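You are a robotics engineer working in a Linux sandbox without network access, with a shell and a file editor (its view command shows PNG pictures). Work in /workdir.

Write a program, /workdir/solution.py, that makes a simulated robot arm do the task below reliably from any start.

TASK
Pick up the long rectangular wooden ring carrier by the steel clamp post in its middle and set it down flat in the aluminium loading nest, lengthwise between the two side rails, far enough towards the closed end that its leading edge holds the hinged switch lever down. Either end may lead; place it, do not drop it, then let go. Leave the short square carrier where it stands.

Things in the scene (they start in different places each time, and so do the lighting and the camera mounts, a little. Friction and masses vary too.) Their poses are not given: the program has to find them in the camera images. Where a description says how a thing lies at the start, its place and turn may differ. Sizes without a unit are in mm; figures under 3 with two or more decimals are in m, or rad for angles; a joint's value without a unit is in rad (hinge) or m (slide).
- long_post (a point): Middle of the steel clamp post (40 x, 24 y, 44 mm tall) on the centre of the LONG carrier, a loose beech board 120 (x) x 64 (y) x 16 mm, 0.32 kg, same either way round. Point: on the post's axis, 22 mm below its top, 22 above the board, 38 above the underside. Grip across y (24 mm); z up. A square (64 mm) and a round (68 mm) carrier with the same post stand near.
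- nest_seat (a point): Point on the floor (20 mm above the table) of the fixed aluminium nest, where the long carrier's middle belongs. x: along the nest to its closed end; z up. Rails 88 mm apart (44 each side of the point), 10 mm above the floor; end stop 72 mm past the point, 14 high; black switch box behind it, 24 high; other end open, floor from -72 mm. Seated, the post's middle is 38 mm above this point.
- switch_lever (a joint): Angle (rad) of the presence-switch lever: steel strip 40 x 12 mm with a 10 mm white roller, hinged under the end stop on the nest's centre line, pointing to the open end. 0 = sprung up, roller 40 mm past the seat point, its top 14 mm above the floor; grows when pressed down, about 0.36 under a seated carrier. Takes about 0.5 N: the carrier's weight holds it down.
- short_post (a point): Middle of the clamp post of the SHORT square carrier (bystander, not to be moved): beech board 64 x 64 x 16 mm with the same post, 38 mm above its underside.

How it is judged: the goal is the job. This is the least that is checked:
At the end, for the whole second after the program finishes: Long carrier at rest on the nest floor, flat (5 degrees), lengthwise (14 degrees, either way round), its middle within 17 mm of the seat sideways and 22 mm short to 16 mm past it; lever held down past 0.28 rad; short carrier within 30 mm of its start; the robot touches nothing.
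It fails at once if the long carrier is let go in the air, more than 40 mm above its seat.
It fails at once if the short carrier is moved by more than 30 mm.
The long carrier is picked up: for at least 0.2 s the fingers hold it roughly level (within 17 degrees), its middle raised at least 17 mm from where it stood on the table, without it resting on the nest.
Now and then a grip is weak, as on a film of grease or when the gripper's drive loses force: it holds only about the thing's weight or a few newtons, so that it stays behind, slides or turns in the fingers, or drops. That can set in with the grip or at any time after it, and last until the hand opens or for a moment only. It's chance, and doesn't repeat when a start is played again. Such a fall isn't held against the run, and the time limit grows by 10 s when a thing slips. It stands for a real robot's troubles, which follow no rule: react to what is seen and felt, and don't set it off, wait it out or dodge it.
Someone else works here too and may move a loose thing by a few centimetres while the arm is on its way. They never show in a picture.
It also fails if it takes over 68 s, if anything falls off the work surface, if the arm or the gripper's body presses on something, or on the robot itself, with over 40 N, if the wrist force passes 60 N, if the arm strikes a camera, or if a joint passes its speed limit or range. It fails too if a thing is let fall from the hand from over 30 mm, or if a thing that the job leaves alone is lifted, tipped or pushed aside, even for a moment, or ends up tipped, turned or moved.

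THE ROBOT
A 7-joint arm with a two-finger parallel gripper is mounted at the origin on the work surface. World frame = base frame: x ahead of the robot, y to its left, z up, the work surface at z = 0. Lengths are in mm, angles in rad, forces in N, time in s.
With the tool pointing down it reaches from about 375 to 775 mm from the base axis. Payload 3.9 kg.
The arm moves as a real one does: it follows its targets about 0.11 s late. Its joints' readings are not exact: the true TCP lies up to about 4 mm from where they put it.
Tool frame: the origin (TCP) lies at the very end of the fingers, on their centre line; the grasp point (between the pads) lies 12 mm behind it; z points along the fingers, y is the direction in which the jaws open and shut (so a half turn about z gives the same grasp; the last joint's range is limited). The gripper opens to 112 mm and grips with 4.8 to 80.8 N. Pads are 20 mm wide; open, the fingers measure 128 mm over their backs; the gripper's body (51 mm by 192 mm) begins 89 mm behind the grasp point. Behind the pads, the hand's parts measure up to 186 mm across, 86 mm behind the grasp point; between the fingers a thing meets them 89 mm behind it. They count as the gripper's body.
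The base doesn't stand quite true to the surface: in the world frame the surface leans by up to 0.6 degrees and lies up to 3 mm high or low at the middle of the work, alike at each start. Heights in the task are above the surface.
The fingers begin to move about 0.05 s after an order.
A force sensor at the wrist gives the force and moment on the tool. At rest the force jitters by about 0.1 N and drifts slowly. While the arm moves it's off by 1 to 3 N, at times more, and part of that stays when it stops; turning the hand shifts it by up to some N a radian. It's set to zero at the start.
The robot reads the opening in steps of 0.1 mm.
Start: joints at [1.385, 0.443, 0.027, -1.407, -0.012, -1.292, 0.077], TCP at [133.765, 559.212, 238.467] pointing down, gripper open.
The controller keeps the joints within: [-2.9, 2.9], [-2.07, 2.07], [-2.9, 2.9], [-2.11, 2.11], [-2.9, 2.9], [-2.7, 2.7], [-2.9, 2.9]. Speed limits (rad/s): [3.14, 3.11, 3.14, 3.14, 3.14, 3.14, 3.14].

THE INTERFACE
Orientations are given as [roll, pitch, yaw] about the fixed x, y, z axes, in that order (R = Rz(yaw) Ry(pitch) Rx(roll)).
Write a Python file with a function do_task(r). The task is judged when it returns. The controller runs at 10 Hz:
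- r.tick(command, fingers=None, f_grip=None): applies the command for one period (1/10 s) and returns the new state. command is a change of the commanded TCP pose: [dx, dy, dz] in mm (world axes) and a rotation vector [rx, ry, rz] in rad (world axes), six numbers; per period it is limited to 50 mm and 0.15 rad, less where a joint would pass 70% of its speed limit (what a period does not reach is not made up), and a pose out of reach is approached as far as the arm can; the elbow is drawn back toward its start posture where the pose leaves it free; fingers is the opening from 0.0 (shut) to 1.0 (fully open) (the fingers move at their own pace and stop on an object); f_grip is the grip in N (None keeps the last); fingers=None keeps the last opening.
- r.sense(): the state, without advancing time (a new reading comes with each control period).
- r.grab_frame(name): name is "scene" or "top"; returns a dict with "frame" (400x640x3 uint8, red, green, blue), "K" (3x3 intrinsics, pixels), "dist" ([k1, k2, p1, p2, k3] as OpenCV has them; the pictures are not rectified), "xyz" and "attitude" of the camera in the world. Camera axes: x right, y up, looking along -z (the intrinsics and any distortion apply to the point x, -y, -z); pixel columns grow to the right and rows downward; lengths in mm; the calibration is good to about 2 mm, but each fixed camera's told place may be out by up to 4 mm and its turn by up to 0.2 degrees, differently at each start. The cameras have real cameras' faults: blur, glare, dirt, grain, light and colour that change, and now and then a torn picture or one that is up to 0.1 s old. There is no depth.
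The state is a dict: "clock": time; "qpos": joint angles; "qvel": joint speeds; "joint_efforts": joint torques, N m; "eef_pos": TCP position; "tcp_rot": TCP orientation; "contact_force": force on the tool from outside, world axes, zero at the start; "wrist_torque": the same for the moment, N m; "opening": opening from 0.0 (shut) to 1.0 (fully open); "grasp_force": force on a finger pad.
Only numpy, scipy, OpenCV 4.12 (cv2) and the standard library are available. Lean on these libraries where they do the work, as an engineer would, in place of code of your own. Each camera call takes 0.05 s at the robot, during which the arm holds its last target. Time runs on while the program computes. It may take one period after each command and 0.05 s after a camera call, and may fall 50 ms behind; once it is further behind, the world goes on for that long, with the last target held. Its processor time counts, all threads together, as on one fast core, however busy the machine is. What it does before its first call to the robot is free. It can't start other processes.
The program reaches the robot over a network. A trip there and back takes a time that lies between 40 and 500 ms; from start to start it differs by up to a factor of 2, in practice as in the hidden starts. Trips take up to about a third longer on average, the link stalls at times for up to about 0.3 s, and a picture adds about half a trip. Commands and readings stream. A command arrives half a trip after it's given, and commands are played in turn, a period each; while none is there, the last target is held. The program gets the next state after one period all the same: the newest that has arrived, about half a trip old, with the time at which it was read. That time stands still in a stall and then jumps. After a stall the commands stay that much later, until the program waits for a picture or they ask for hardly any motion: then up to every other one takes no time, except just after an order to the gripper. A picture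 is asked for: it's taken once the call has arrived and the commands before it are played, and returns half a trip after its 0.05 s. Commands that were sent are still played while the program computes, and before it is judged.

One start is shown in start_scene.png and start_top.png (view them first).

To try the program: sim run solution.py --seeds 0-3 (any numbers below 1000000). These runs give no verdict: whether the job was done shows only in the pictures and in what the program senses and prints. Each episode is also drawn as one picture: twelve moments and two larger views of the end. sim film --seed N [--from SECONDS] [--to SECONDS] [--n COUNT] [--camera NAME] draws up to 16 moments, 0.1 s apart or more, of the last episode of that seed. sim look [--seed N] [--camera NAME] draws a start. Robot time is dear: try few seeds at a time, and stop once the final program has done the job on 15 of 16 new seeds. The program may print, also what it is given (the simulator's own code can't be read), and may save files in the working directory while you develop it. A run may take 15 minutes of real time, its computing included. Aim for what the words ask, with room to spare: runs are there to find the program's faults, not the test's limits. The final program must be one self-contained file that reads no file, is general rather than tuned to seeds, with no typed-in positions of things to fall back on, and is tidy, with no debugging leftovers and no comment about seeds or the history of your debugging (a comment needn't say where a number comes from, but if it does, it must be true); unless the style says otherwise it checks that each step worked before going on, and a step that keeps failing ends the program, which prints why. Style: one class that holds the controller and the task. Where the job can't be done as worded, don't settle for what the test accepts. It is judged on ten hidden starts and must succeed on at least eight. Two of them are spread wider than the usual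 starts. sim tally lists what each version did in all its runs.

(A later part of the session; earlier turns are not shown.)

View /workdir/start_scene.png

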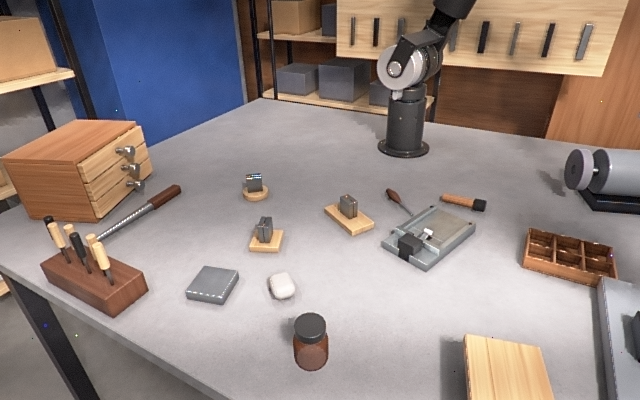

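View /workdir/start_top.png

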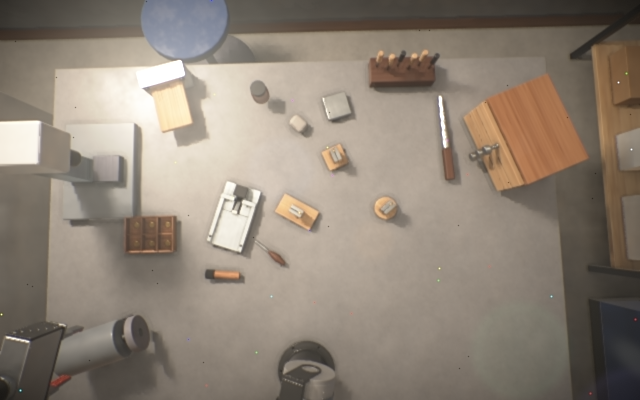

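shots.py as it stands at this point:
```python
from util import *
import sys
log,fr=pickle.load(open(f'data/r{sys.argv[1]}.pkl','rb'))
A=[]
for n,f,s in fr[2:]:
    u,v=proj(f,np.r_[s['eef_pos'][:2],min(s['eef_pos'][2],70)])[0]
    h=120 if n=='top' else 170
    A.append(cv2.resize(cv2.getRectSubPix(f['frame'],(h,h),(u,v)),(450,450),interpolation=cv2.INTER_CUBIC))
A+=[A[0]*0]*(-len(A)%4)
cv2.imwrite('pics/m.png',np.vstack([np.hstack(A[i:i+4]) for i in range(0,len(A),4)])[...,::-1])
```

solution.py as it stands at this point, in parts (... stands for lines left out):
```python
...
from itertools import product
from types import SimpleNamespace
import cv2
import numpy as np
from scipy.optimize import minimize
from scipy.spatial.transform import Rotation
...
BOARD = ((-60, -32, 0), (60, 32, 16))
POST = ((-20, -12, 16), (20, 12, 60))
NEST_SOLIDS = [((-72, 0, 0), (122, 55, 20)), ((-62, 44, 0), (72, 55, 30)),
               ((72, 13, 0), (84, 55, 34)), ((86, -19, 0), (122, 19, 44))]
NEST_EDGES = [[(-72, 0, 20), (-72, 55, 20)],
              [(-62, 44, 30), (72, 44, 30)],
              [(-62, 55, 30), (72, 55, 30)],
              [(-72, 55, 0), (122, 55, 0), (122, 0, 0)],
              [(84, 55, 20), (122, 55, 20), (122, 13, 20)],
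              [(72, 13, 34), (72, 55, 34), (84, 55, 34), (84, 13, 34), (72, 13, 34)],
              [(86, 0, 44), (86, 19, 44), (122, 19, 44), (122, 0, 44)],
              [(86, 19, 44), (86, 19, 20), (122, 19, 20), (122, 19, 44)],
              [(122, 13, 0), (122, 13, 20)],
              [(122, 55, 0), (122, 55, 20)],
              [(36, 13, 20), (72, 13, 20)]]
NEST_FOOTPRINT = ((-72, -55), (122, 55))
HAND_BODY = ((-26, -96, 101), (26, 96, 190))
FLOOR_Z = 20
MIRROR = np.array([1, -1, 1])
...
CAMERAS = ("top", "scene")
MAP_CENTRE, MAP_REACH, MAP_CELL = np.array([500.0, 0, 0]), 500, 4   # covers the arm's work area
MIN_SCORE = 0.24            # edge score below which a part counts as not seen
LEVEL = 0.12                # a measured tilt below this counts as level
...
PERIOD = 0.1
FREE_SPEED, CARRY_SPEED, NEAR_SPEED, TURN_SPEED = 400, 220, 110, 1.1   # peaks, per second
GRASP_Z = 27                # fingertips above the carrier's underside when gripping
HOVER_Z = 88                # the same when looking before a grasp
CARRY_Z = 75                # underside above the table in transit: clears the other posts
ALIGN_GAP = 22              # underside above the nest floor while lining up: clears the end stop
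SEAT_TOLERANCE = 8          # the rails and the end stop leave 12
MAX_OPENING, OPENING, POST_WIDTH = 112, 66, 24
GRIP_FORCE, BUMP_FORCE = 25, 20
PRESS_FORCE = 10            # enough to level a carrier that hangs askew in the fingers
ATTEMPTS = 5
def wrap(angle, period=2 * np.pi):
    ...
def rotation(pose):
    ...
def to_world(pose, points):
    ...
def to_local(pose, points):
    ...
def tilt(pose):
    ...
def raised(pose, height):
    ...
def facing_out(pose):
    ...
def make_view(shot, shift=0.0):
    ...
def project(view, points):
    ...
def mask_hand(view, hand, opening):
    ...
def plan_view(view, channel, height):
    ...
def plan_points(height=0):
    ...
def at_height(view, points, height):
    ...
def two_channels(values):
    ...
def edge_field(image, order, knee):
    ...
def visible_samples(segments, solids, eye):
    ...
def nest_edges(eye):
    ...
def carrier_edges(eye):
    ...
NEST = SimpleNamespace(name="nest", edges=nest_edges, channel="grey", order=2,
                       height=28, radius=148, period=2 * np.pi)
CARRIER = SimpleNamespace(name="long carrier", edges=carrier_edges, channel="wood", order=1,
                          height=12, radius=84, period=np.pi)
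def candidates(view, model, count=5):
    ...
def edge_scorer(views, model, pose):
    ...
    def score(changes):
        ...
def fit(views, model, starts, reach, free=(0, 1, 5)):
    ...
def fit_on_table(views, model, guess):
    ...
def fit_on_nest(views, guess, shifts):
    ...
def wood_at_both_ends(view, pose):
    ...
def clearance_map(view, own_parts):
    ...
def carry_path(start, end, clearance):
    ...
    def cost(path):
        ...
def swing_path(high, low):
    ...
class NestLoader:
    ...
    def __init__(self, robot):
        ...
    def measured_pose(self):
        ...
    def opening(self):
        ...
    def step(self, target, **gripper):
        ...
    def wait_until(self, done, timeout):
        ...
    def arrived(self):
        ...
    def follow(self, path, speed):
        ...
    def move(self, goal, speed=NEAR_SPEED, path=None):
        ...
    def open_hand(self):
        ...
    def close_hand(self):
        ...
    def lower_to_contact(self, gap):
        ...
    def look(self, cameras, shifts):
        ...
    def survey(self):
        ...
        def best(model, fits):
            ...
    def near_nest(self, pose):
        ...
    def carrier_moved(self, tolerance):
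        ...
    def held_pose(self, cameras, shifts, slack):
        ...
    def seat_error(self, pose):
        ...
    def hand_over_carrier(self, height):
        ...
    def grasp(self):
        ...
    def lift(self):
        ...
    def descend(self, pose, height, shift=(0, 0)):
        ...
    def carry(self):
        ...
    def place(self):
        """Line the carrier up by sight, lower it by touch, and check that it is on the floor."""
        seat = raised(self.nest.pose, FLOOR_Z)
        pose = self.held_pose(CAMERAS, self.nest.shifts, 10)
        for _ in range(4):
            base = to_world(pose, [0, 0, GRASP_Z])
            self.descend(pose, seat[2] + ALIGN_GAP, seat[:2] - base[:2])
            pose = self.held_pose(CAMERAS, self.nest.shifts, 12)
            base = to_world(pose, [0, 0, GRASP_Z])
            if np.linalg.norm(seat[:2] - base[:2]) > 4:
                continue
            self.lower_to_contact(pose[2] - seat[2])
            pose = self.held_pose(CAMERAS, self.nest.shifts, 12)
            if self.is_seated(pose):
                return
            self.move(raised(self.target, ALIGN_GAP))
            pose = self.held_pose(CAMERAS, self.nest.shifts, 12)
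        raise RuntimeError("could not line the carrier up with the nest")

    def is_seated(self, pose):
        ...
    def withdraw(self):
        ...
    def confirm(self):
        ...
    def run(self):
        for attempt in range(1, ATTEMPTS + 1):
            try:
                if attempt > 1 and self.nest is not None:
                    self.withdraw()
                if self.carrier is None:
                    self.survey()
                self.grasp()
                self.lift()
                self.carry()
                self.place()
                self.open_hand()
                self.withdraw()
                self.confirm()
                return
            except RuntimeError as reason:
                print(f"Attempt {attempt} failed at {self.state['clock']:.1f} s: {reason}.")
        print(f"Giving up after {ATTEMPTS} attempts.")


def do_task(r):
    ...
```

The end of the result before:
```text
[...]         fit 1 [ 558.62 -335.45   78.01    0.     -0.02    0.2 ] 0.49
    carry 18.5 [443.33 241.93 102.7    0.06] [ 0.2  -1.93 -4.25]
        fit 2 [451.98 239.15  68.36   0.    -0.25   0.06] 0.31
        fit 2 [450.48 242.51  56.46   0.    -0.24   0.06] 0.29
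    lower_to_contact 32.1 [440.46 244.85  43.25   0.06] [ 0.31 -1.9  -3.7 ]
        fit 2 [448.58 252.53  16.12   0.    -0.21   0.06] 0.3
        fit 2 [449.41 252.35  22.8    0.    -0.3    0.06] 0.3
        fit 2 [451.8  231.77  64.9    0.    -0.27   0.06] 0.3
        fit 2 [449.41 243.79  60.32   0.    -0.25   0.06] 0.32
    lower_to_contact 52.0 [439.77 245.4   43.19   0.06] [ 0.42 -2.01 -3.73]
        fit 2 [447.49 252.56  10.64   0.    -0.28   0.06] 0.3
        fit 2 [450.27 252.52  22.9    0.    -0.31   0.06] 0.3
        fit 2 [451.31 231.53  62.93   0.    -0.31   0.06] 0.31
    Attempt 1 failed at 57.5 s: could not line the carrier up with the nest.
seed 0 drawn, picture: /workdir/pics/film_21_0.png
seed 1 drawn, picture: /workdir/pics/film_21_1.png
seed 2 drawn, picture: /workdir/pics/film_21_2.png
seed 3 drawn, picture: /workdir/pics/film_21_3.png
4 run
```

```bash
cd /workdir; cat > lg.py <<'E'
import pickle,numpy as np,sys
np.set_printoptions(precision=1,suppress=True,linewidth=200)
log,fr=pickle.load(open(f'/workdir/data/r{sys.argv[1]}.pkl','rb'))
for c,f,g,s in log[::int(sys.argv[4]) if len(sys.argv)>4 else 1]:
  if float(sys.argv[2])<s['clock']<float(sys.argv[3]): print(round(s['clock'],2),c[:3],f,s['eef_pos'],s['contact_force'],round(s['opening']*112,1),round(s['grasp_force'],1),round(abs(s['qvel']).max(),3))
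E
ls data; python3 lg.py 0 8.5 12.5; echo;python3 lg.py 0 19 25; echo; python3 lg.py 2 8 13
```

View /workdir/pics/film_21_1.png

View /workdir/pics/film_21_3.png

```text
nest0.pk
r0.pkl
r1.pkl
r2.pkl
s0.pkl
s1.pkl
s10.pkl
s11.pkl
s12.pkl
s13.pkl
s14.pkl
s15.pkl
s2.pkl
s3.pkl
s4.pkl
s5.pkl
s6.pkl
s7.pkl
s8.pkl
s9.pkl
8.53 [ 0.  0. -8.] None [ 698.2 -132.2   82.2] [  4.5 -12.9   0.4] 66.0 0.0 0.137
8.62 [ 0.   0.  -7.2] None [ 697.9 -132.2   74.1] [  4.4 -14.4  -0.3] 66.0 0.0 0.148
8.73 [ 0.   0.  -5.8] None [ 697.1 -132.    62.9] [  5.1 -13.2   0.5] 66.0 0.0 0.152
8.84 [ 0.   0.  -3.9] None [ 696.7 -132.    52.7] [  4.  -13.2  -0.5] 66.0 0.0 0.146
8.93 [ 0.   0.  -1.4] None [ 696.5 -131.9   45.3] [  3.5 -13.3  -0. ] 66.0 0.0 0.123
9.03 [0. 0. 0.] None [ 696.4 -132.    39.4] [  4.2 -13.6   0.4] 66.0 0.0 0.106
9.13 [0. 0. 0.] None [ 696.4 -132.    34.1] [  4.5 -13.5   0.1] 66.0 0.0 0.073
9.23 [0. 0. 0.] None [ 696.3 -131.9   31.2] [  4.3 -13.3  -0.2] 66.0 0.0 0.032
9.78 [0. 0. 0.] None [ 696.1 -131.9   29.4] [  4.3 -13.5   0.2] 66.0 0.0 0.001
9.88 [0. 0. 0.] 0.0 [ 696.1 -131.9   29.4] [  4.4 -13.4   0.1] 66.0 0.0 0.001
9.98 [0. 0. 0.] None [ 696.1 -131.9   29.4] [  4.4 -13.4   0. ] 66.0 0.0 0.001
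10.07 [0. 0. 0.] None [ 696.2 -132.    29.4] [  4.4 -13.3   0.1] 66.0 0.0 0.025
10.18 [0. 0. 0.] None [ 695.8 -131.8   28.8] [  4.5 -13.2  -0.1] 58.2 0.0 0.027
10.28 [0. 0. 0.] None [ 695.6 -131.8   28.5] [  4.5 -13.4  -0. ] 46.3 0.0 0.025
10.38 [0. 0. 0.] None [ 695.5 -131.8   28.3] [  4.3 -13.4  -0.1] 34.0 0.0 0.023
10.47 [0. 0. 0.] None [ 696.  -131.9   29. ] [  4.6 -13.7  -2.7] 24.0 24.8 0.024
10.57 [0.  0.  1.4] None [ 695.9 -131.7   29.2] [  4.4 -13.4  -3.5] 24.0 24.8 0.023
10.68 [0.  0.  3.9] None [ 696.  -131.8   29.7] [  4.6 -13.4  -3.2] 24.0 24.8 0.02
10.78 [0.  0.  5.9] None [ 696.3 -131.9   30.1] [  4.3 -13.4  -3.4] 24.0 24.8 0.02
10.87 [0.  0.  7.4] None [ 696.6 -132.    30.8] [  4.2 -13.5  -3.5] 24.0 24.8 0.02
10.97 [0.  0.  8.4] None [ 697.5 -132.    33. ] [  5.4 -13.7  -3.7] 24.0 24.8 0.045
11.08 [0.  0.  8.9] None [ 695.3 -131.6   37.4] [  4.4 -13.7  -4.4] 24.0 24.8 0.122
11.18 [0.  0.  8.9] None [ 694.5 -131.6   43.3] [  3.3 -13.1  -4.4] 24.0 24.8 0.134
11.27 [0.  0.  8.4] None [ 695.5 -131.8   51.4] [  4.1 -13.4  -3.3] 24.0 24.8 0.153
11.38 [0.  0.  7.4] None [ 696.1 -131.9   61.4] [  4.3 -13.8  -3.6] 24.0 24.8 0.166
11.47 [0.  0.  5.9] None [ 696.4 -131.9   70.6] [  4.5 -13.5  -4.8] 24.0 24.8 0.168
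11.57 [0.  0.  3.9] None [ 696.5 -131.9   79.4] [  4.5 -13.3  -3.4] 24.0 24.8 0.16
11.68 [0.  0.  1.4] None [ 696.6 -132.    88.1] [  4.4 -14.   -2.7] 24.0 24.8 0.142
11.78 [0. 0. 0.] None [ 696.6 -132.    94.7] [  4.6 -13.9  -3.2] 24.0 24.8 0.112
11.88 [0. 0. 0.] None [ 696.7 -132.    99.2] [  4.1 -13.7  -3.6] 24.0 24.8 0.08
11.97 [0. 0. 0.] None [ 696.7 -132.   102. ] [  4.7 -13.6  -3.5] 24.0 24.8 0.033

19.37 [0. 0. 0.] None [539.6 278.7  64.7] [  6.2 -10.3  -3.6] 24.0 24.8 0.008
19.48 [ 0.   0.  -1.2] None [539.4 278.7  64.3] [  6.2 -10.3  -3.6] 24.0 24.8 0.002
19.56 [ 0.   0.  -1.2] None [539.4 278.6  64.3] [  6.3 -10.3  -3.4] 24.0 24.8 0.001
19.67 [ 0.   0.  -0.7] None [539.4 278.6  64.3] [  6.3 -10.2  -3.5] 24.0 24.8 0.019
19.77 [0. 0. 0.] None [539.4 278.6  64. ] [  6.3 -10.4  -3.1] 24.0 24.8 0.029
19.88 [ 0.   0.  -0.3] None [539.8 278.8  63. ] [  5.9 -10.4  -3.7] 24.0 24.8 0.02
19.97 [ 0.  0. -1.] None [539.9 278.9  62.2] [  6.2 -10.4  -3.3] 24.0 24.8 0.015
20.07 [ 0.   0.  -0.8] None [539.8 279.   61.8] [  6.3 -10.1  -3.5] 24.0 24.8 0.014
20.18 [ 0.   0.  -0.4] None [539.8 278.9  61.6] [  6.3 -10.2  -3.2] 24.0 24.8 0.013
20.26 [ 0.   0.  -0.2] None [539.9 278.9  61.2] [  6.3 -10.1  -3.2] 24.0 24.8 0.016
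20.38 [ 0.   0.  -0.4] None [540.1 279.   60.4] [  6.3 -10.3  -3.4] 24.0 24.8 0.015
20.47 [ 0.   0.  -0.9] None [540.1 279.1  59.7] [  6.2 -10.3  -3.4] 24.0 24.8 0.012
20.57 [ 0.   0.  -0.6] None [540.1 279.1  59.4] [  6.4 -10.2  -3.2] 24.0 24.8 0.011
20.68 [ 0.   0.  -0.4] None [540.1 279.   59.1] [  6.4 -10.2  -3.3] 24.0 24.8 0.011
20.77 [ 0.   0.  -0.3] None [540.2 279.1  58.6] [  6.1 -10.3  -3.1] 24.0 24.8 0.014
20.87 [ 0.   0.  -0.5] None [540.3 279.2  58. ] [  6.2 -10.2  -3.2] 24.0 24.8 0.012
20.98 [ 0.   0.  -0.6] None [540.3 279.2  57.4] [  6.3 -10.3  -3.3] 24.0 24.8 0.01
21.07 [ 0.   0.  -0.6] None [540.3 279.2  57.1] [  6.2 -10.2  -3.2] 24.0 24.8 0.009
21.17 [ 0.   0.  -0.3] None [540.4 279.2  56.8] [  6.2 -10.2  -3. ] 24.0 24.8 0.01
21.27 [ 0.   0.  -0.3] None [540.5 279.2  56.3] [  6.2 -10.   -2.9] 24.0 24.8 0.011
21.38 [ 0.   0.  -0.5] None [540.6 279.3  55.7] [  6.  -10.1  -2.9] 24.0 24.8 0.012
21.48 [ 0.   0.  -0.6] None [540.6 279.4  55.2] [  6.1 -10.   -3. ] 24.0 24.8 0.008
21.57 [ 0.   0.  -0.5] None [540.6 279.3  55. ] [ 6.2 -9.8 -3.2] 24.0 24.8 0.008
21.68 [ 0.   0.  -0.2] None [540.7 279.4  54.7] [  6.1 -10.   -3.2] 24.0 24.8 0.01
21.77 [ 0.   0.  -0.3] None [540.4 279.2  53.9] [ 6.3 -9.7 -3.3] 24.0 24.8 0.01
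21.87 [ 0.   0.  -0.7] None [540.1 279.1  53.3] [ 6.3 -9.9 -2.8] 24.0 24.8 0.008
21.98 [ 0.   0.  -0.6] None [540.  279.   52.8] [  6.1 -10.   -3. ] 24.0 24.8 0.007
22.06 [ 0.   0.  -0.5] None [540.  279.   52.5] [  6.1 -10.   -2.9] 24.0 24.8 0.007
22.17 [ 0.   0.  -0.2] None [540. 279.  52.] [ 6.1 -9.9 -3.1] 24.0 24.8 0.013
22.27 [ 0.   0.  -0.5] None [540.  279.   51.4] [ 6.1 -9.9 -2.9] 24.0 24.8 0.013
22.38 [ 0.   0.  -0.7] None [540.  279.   50.7] [ 6.2 -9.8 -3.1] 24.0 24.8 0.009
22.47 [ 0.   0.  -0.7] None [540.  279.   50.3] [ 6.  -9.9 -3.1] 24.0 24.8 0.005
22.57 [ 0.   0.  -0.4] None [540.  279.   49.9] [ 6.  -9.9 -2.9] 24.0 24.8 0.009
22.68 [ 0.   0.  -0.4] None [540.  279.   49.4] [  6.1 -10.3  -3.1] 24.0 24.8 0.013
22.77 [ 0.   0.  -0.5] None [540.  279.   48.7] [  6.1 -10.2  -3.2] 24.0 24.8 0.011
22.87 [ 0.   0.  -0.7] None [540.  278.9  48.1] [ 6.4 -9.7 -3.1] 24.0 24.8 0.008
22.98 [ 0.   0.  -0.6] None [540.  279.   47.7] [ 6.  -9.9 -3.1] 24.0 24.8 0.008
23.07 [ 0.   0.  -0.4] None [540.  279.   47.4] [  5.9 -10.2  -2.8] 24.0 24.8 0.011
23.18 [ 0.   0.  -0.4] None [540.  279.   46.7] [  5.9 -10.   -3.1] 24.0 24.8 0.013
23.27 [ 0.   0.  -0.6] None [540.  279.   46.2] [  6.2 -10.1  -2.1] 24.0 24.8 0.013
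23.38 [0. 0. 0.] None [540.2 279.   45.9] [ 6.  -9.6  1.9] 24.0 24.9 0.004
23.48 [0. 0. 0.] None [540.2 279.   45.8] [ 5.3 -9.8  4.7] 24.0 24.9 0.005
23.57 [0. 0. 0.] None [540.2 279.1  45.7] [ 4.5 -9.4  9.7] 24.0 25.0 0.004
23.68 [0. 0. 2.] None [540.2 279.1  45.7] [ 4.1 -9.7 10.3] 24.0 25.0 0.005
24.62 [0. 0. 0.] None [540.2 279.1  45.8] [ 5.2 -9.5  8.8] 24.0 25.0 0.0
24.73 [0. 0. 0.] 0.5892857142857143 [540.2 279.1  45.8] [ 5.  -9.5  8.8] 24.0 25.0 0.001
24.82 [0. 0. 0.] None [540.2 279.1  45.8] [ 5.  -9.5  8.7] 24.0 25.0 0.001
24.93 [0. 0. 0.] None [540.2 279.1  45.8] [ 5.1 -9.4  8.7] 24.0 25.0 0.001

8.54 [ 0.   0.  -0.9] None [677.4 -71.5  86.8] [-1.6 -1.1  0.1] 64.9 0.0 0.001
8.65 [ 0.   0.  -2.4] None [677.4 -71.5  86.8] [-1.5 -1.1  0. ] 64.9 0.0 0.001
8.74 [ 0.   0.  -3.7] None [677.4 -71.5  86.8] [-1.5 -1.2 -0. ] 64.9 0.0 0.001
8.84 [ 0.   0.  -4.7] None [677.7 -71.5  86.2] [-1.7 -1.3  0.3] 64.9 0.0 0.033
8.94 [ 0.   0.  -5.5] None [678.1 -71.4  85.2] [-1.6 -1.1  0. ] 64.9 0.0 0.057
9.04 [ 0.  0. -6.] None [678.4 -71.5  82.4] [-1.6 -1.3  0.6] 64.9 0.0 0.078
9.14 [ 0.   0.  -6.3] None [678.1 -71.5  77.1] [-1.1 -1.7  0. ] 64.9 0.0 0.093
9.24 [ 0.   0.  -6.3] None [677.8 -71.4  71. ] [-1.3 -0.9 -0.3] 64.9 0.0 0.098
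9.35 [ 0.  0. -6.] None [677.7 -71.5  64.3] [-1.  -0.9  0.7] 64.9 0.0 0.109
9.45 [ 0.   0.  -5.5] None [677.6 -71.4  57.9] [-1.3 -1.1  0.2] 64.9 0.0 0.11
9.55 [ 0.   0.  -4.7] None [677.6 -71.4  51.6] [-1.2 -1.3 -0.3] 64.9 0.0 0.106
9.63 [ 0.   0.  -3.7] None [677.6 -71.4  46.5] [-1.5 -1.7 -0.2] 64.9 0.0 0.102
9.74 [ 0.   0.  -2.4] None [677.6 -71.3  40.6] [-1.1 -1.3 -0.3] 64.9 0.0 0.088
9.84 [ 0.   0.  -0.9] None [677.6 -71.4  35.8] [-1.5 -1.2 -0.1] 64.9 0.0 0.071
9.94 [0. 0. 0.] None [677.6 -71.4  32.1] [-1.7 -1.6 -0.4] 64.9 0.0 0.051
10.04 [0. 0. 0.] None [677.6 -71.4  29.7] [-1.6 -1.   0.1] 64.9 0.0 0.028
10.14 [0. 0. 0.] None [677.6 -71.3  28.7] [-1.5 -1.2 -0.3] 64.9 0.0 0.01
10.24 [0. 0. 0.] None [677.7 -71.4  28.6] [-1.5 -1.3  0.1] 64.9 0.0 0.01
10.34 [0. 0. 0.] None [677.6 -71.4  28.4] [-1.5 -1.2  0. ] 64.9 0.0 0.01
10.44 [0. 0. 0.] None [677.5 -71.4  28.3] [-1.4 -1.2 -0. ] 64.9 0.0 0.01
10.54 [0. 0. 0.] None [677.5 -71.4  28.2] [-1.5 -1.2 -0.2] 64.9 0.0 0.009
10.64 [0. 0. 0.] None [677.5 -71.4  28.1] [-1.4 -1.2 -0.1] 64.9 0.0 0.009
11.44 [0. 0. 0.] 0 [677.3 -71.4  27.8] [-1.4 -1.4 -0.1] 64.9 0.0 0.0
11.54 [0. 0. 0.] 0 [677.3 -71.4  27.7] [-1.4 -1.3 -0. ] 64.9 0.0 0.001
11.65 [0. 0. 0.] 0 [677.3 -71.4  27.7] [-1.5 -1.4  0.1] 61.5 0.0 0.001
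11.74 [0. 0. 0.] 0 [677.4 -71.3  27.7] [-1.5 -1.3  0.1] 51.4 0.0 0.019
11.84 [0. 0. 0.] 0 [677.5 -71.   27.7] [-1.3 -1.2 -0. ] 39.1 0.0 0.009
11.94 [0. 0. 0.] 0 [677.5 -71.9  27.6] [-0.7 -2.7  1.3] 26.6 0.5 0.008
12.03 [0. 0. 0.] 0 [677.3 -71.8  27.6] [-1.  -1.8 -0.6] 23.8 29.9 0.01
12.14 [0. 0. 0.] 0 [677.2 -71.3  27.6] [-1.3 -1.4 -2.4] 23.8 29.9 0.008
12.24 [0. 0. 0.] 0 [677.2 -70.9  27.7] [-1.3 -1.2 -3.2] 23.8 29.9 0.019
12.34 [0. 0. 0.] 0 [677.3 -71.2  28. ] [-1.3 -1.3 -3. ] 23.8 29.9 0.005
12.45 [0. 0. 0.] 0 [677.5 -71.2  28.3] [-1.3 -1.3 -3. ] 23.8 29.9 0.005
12.54 [0. 0. 0.] 0 [677.6 -71.3  28.5] [-1.4 -1.3 -3. ] 23.8 29.9 0.005
12.64 [-0.  -0.   1.1] None [677.7 -71.3  28.6] [-1.5 -1.4 -2.9] 23.8 29.9 0.005
12.74 [-0.  -0.   3.1] None [677.8 -71.3  28.7] [-1.4 -1.3 -3. ] 23.8 29.9 0.005
12.84 [-0.  -0.   4.8] None [677.9 -71.3  28.8] [-1.3 -1.1 -3.1] 23.8 29.9 0.006
12.94 [-0.  -0.   6.1] None [678.2 -71.4  29.7] [-1.6 -1.3 -3.1] 23.8 29.9 0.023
```

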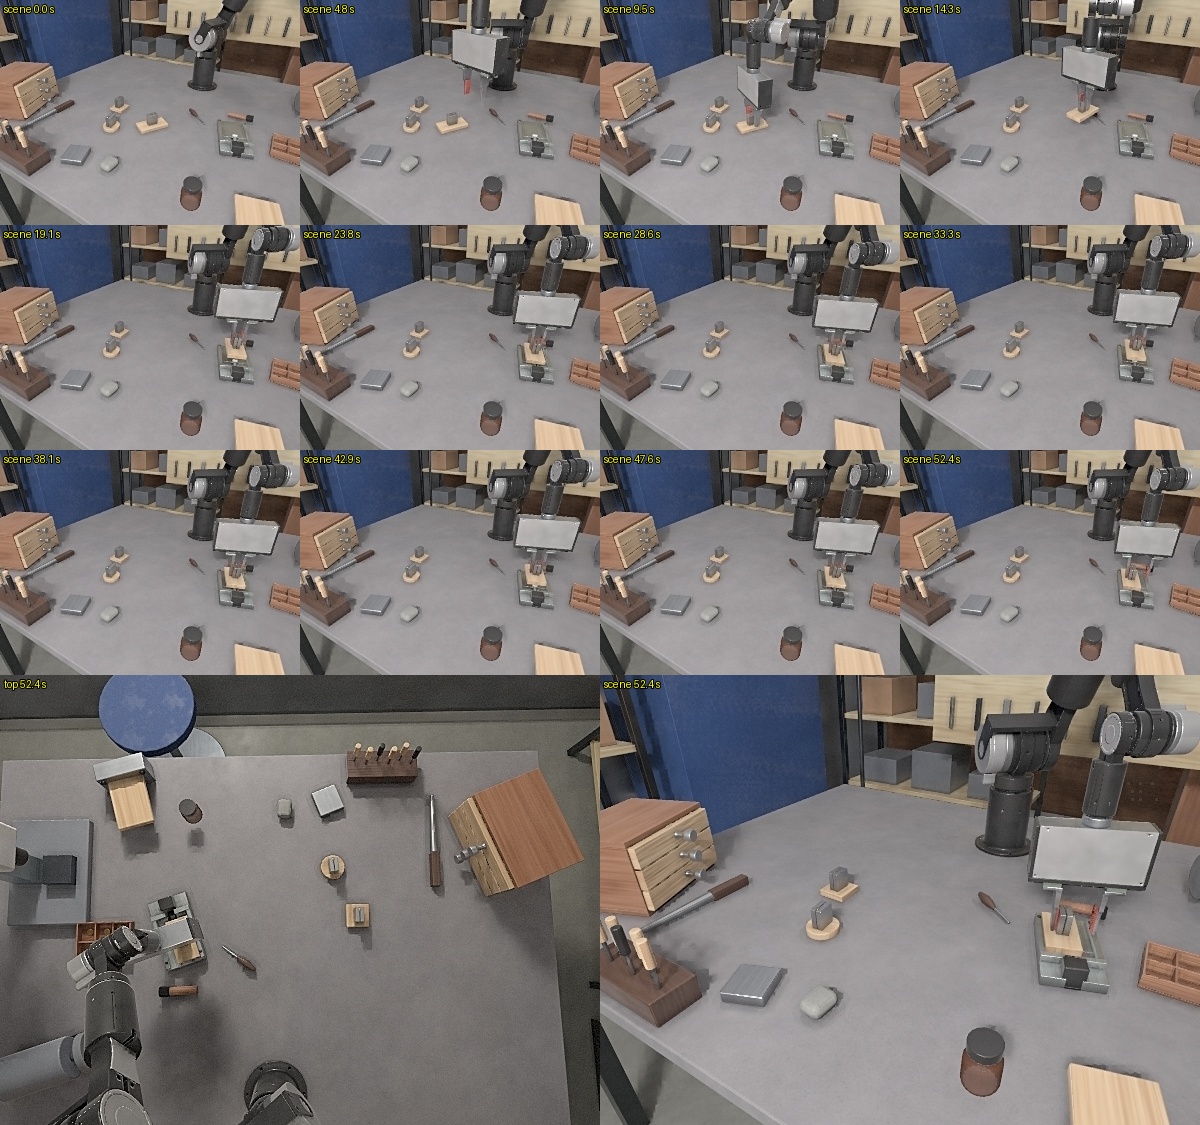

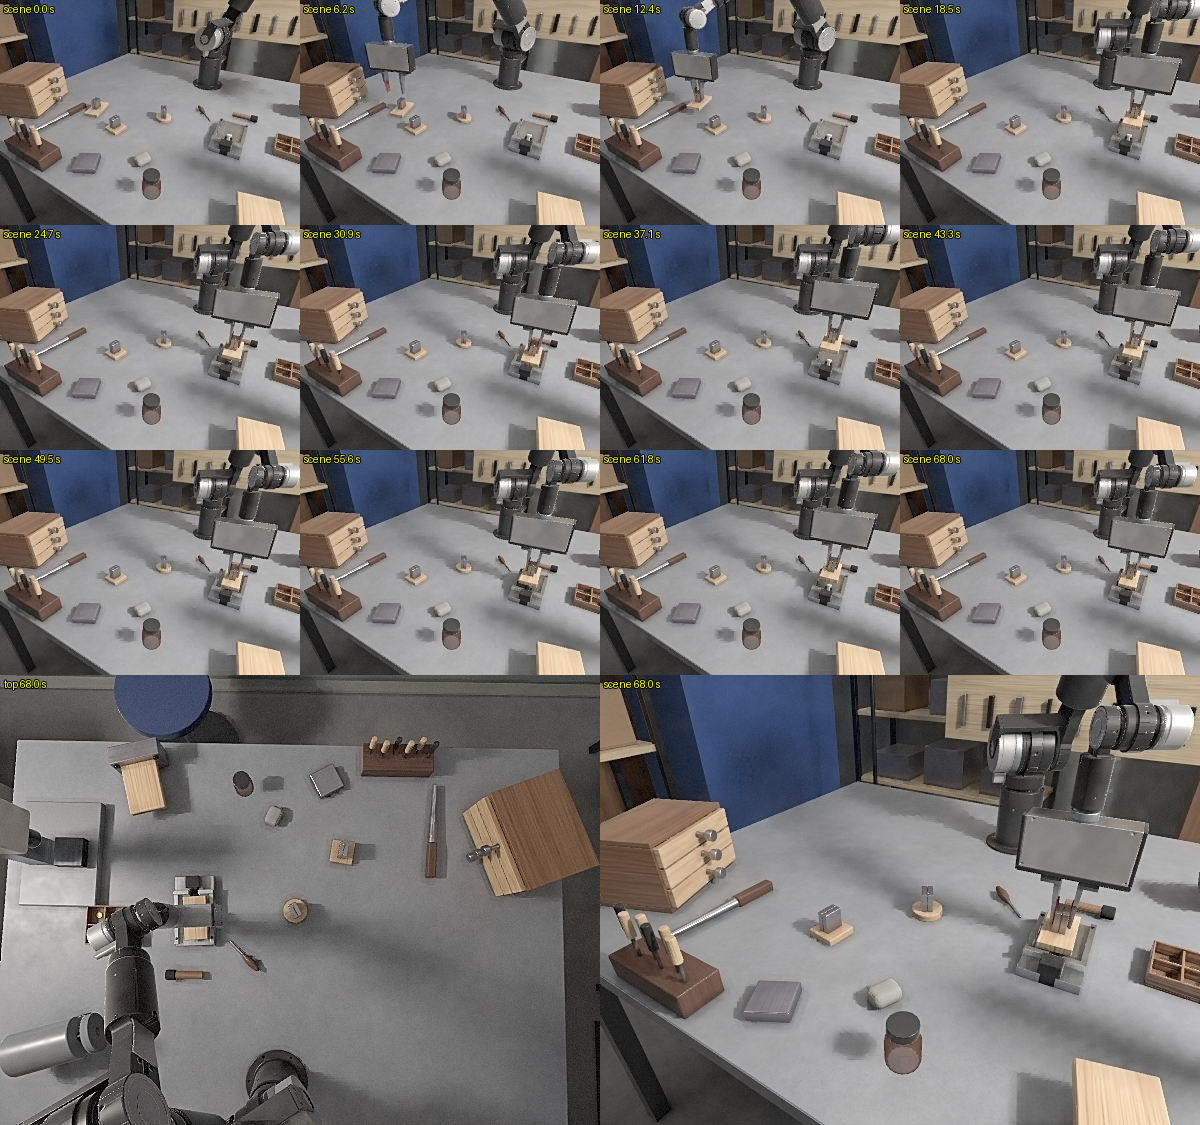

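```bash
cd /workdir; mv data/r1.pkl data/r2.pkl; cat > rec.txt <<'E'

import pickle as _pk
class _Rec:
    def __init__(s,r): s.r=r; s.f=None
    def put(s,x): _pk.dump(x,s.f); s.f.flush()
    def tick(s,c,fingers=None,f_grip=None):
        st=s.r.tick(c,fingers=fingers,f_grip=f_grip); s.put((np.array(c),fingers,f_grip,st)); return st
    def sense(s): return s.r.sense()
    def grab_frame(s,n):
        f=s.r.grab_frame(n)
        if s.f is None:
            k=int(f['frame'].sum())%100000; print('REC',k); s.f=open('/workdir/data/rec_%d.pkl'%k,'wb')
        s.put((n,f,s.r.sense())); return f
_do=do_task
def do_task(r): _do(_Rec(r))
E
cat > go.sh <<'E'
#!/bin/bash
cat $1 rec.txt > dev.py; sim run dev.py --seeds $2 | tee run.log | grep -v "drawn\|REC\|printed"
python3 - <<'F'
import re,os,pickle
for m in re.finditer(r'seed (\d+):.*?REC (\d+)',open('run.log').read(),re.S):
    n='data/rec_%s.pkl'%m[2];f=open(n,'rb');X=[]
    try:
        while 1:X.append(pickle.load(f))
    except Exception: pass
    pickle.dump(([x for x in X if len(x)==4],[x for x in X if len(x)==3]),open('data/r%s.pkl'%m[1],'wb'));os.remove(n)
F
E
sim film --seed 1 --from 51.2 --to 52.4 --n 8
sed 's/for attempt in range(1, ATTEMPTS + 1)/for attempt in range(1, 2)/;s/        for _ in range(4):/        for _ in range(1):/' solution.py | cat - dbg.txt > d.py; ./go.sh d.py 3; python3 shots.py 3; python3 lg.py 2 9 12.5
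```

View /workdir/pics/m.png

```text
picture: /workdir/pics/part_0_1.png
seed 3: ran (37.28 s, 0.92 s of it while the program computed)
  peaks (forces smoothed over 0.04 s; joint_speed as a share of its limit): {'wrist_N': 4.4, 'joint_speed': 0.19}; upsets: ['long was moved 25 mm at 5.2 s']
    survey 0.0 [133.6  558.88 237.83   1.34] [0. 0. 0.] [442.79 241.77  -1.41   0.     0.     0.06] 0.47 [ 568.19 -348.83    0.51    0.      0.      0.25] 0.52
        fit 1 [ 556.01 -330.47    0.51    0.      0.      0.2 ] 0.53
        fit 1 [ 555.73 -330.74    0.51    0.      0.      0.19] 0.53
        fit 1 [ 556.1  -330.33    0.51    0.      0.      0.18] 0.47
    grasp 11.6 [ 555.65 -329.64   26.38    0.2 ] [-0.25 -0.44  1.7 ]
        fit 1 [ 561.33 -330.26   80.96    0.      0.      0.2 ] 0.49
    carry 18.6 [443.32 241.94 102.69   0.06] [ 0.43 -1.81 -4.16]
        fit 2 [452.83 239.1   66.66   0.    -0.3    0.06] 0.31
        fit 2 [449.99 242.71  60.39   0.    -0.23   0.06] 0.29
    lower_to_contact 33.0 [440.71 245.    43.78   0.06] [ 0.42 -2.09 -3.76]
        fit 2 [451.62 241.21  11.02   0.    -0.32   0.06] 0.29
        fit 2 [449.82 252.32  23.28   0.    -0.3    0.06] 0.3
    Attempt 1 failed at 35.7 s: could not line the carrier up with the nest.
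    Giving up after 5 attempts.
1 run
9.08 [0. 0. 0.] None [690.6 -76.   34.1] [-1.5 -1.3 -0.4] 66.0 0.0 0.09
9.2 [0. 0. 0.] None [690.6 -76.   29.6] [-1.4 -1.1 -0.8] 66.0 0.0 0.046
9.28 [0. 0. 0.] None [690.6 -76.   28.2] [-1.5 -1.4 -0.3] 66.0 0.0 0.02
9.76 [0. 0. 0.] None [690.5 -75.9  27.3] [-1.8 -1.3  0.2] 66.0 0.0 0.0
9.85 [0. 0. 0.] 0.0 [690.6 -75.9  27.3] [-1.7 -1.3  0.2] 66.0 0.0 0.002
9.95 [0. 0. 0.] None [690.5 -76.   27.3] [-1.7 -1.2  0. ] 66.0 0.0 0.001
10.05 [0. 0. 0.] None [690.6 -75.9  27.2] [-1.5 -1.3  0.6] 63.3 0.0 0.021
10.15 [0. 0. 0.] None [690.2 -75.9  26.8] [-1.7 -1.3 -0.1] 52.5 0.0 0.017
10.25 [0. 0. 0.] None [690.1 -75.9  26.5] [-1.6 -1.5 -0.1] 40.2 0.0 0.017
10.35 [0. 0. 0.] None [690.  -75.9  26.3] [-2.6  0.9  0.3] 27.7 0.2 0.021
10.46 [0. 0. 0.] None [690.1 -75.8  26.3] [-3.9 -0.1  5.9] 24.0 24.8 0.014
10.56 [0.  0.  1.3] None [690.2 -75.8  26.3] [-1.8 -0.8 -0.8] 24.0 24.8 0.015
10.65 [0.  0.  3.5] None [690.1 -75.9  26.4] [-1.6 -1.3 -3.2] 24.0 24.8 0.013
10.76 [0.  0.  5.3] None [690.3 -76.   27. ] [-1.5 -1.1 -3.3] 24.0 24.8 0.018
10.85 [0.  0.  6.7] None [691.  -76.   28.5] [-1.8 -1.6 -3.2] 24.0 24.8 0.035
10.95 [0.  0.  7.8] None [690.6 -75.9  31.7] [-1.3 -1.5 -3.2] 24.0 24.8 0.106
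11.05 [0.  0.  8.4] None [688.7 -75.8  36.5] [-2.2 -0.9 -3. ] 24.0 24.8 0.126
11.14 [0.  0.  8.6] None [689.3 -75.9  43. ] [-1.8 -0.9 -3.5] 24.0 24.8 0.125
11.25 [0.  0.  8.4] None [690.1 -75.9  51.8] [-2.1 -1.3 -3.2] 24.0 24.8 0.152
11.35 [0.  0.  7.8] None [690.5 -75.9  60.5] [-2.2 -1.5 -3.6] 24.0 24.8 0.16
11.45 [0.  0.  6.7] None [690.7 -76.   69.2] [-1.5 -1.1 -2.6] 24.0 24.8 0.161
11.55 [0.  0.  5.3] None [690.8 -76.   77.7] [-1.6 -1.5 -2.3] 23.8 25.0 0.154
11.66 [0.  0.  3.5] None [690.9 -76.1  86.2] [-1.6 -0.9 -2.7] 23.6 25.0 0.138
11.75 [0.  0.  1.3] None [691.3 -76.1  92.7] [-1.1 -0.9  0.5] 6.0 0.0 0.114
11.85 [0. 0. 0.] 0.5892857142857143 [691.3 -76.1  98.2] [-1.2 -1.7  0.6] 0.8 0.0 0.085
11.96 [0. 0. 0.] None [691.1 -76.1 101.7] [-1.6 -1.1  0.6] 0.4 0.0 0.043
12.05 [0. 0. 0.] None [691.  -76.  102.7] [-1.4 -1.3  0.2] 1.9 0.0 0.014
12.16 [0. 0. 0.] None [691.  -76.  102.8] [-1.5 -1.2 -0.1] 13.0 0.0 0.009
12.25 [0. 0. 0.] None [691.  -76.  102.7] [-1.4 -1.2 -0.1] 24.2 0.0 0.009
12.35 [0. 0. 0.] None [691.1 -76.  102.7] [-1.4 -1.3 -0.1] 36.7 0.0 0.008
12.46 [0. 0. 0.] None [691.2 -76.  102.7] [-1.3 -1.3 -0.1] 50.2 0.0 0.009
```

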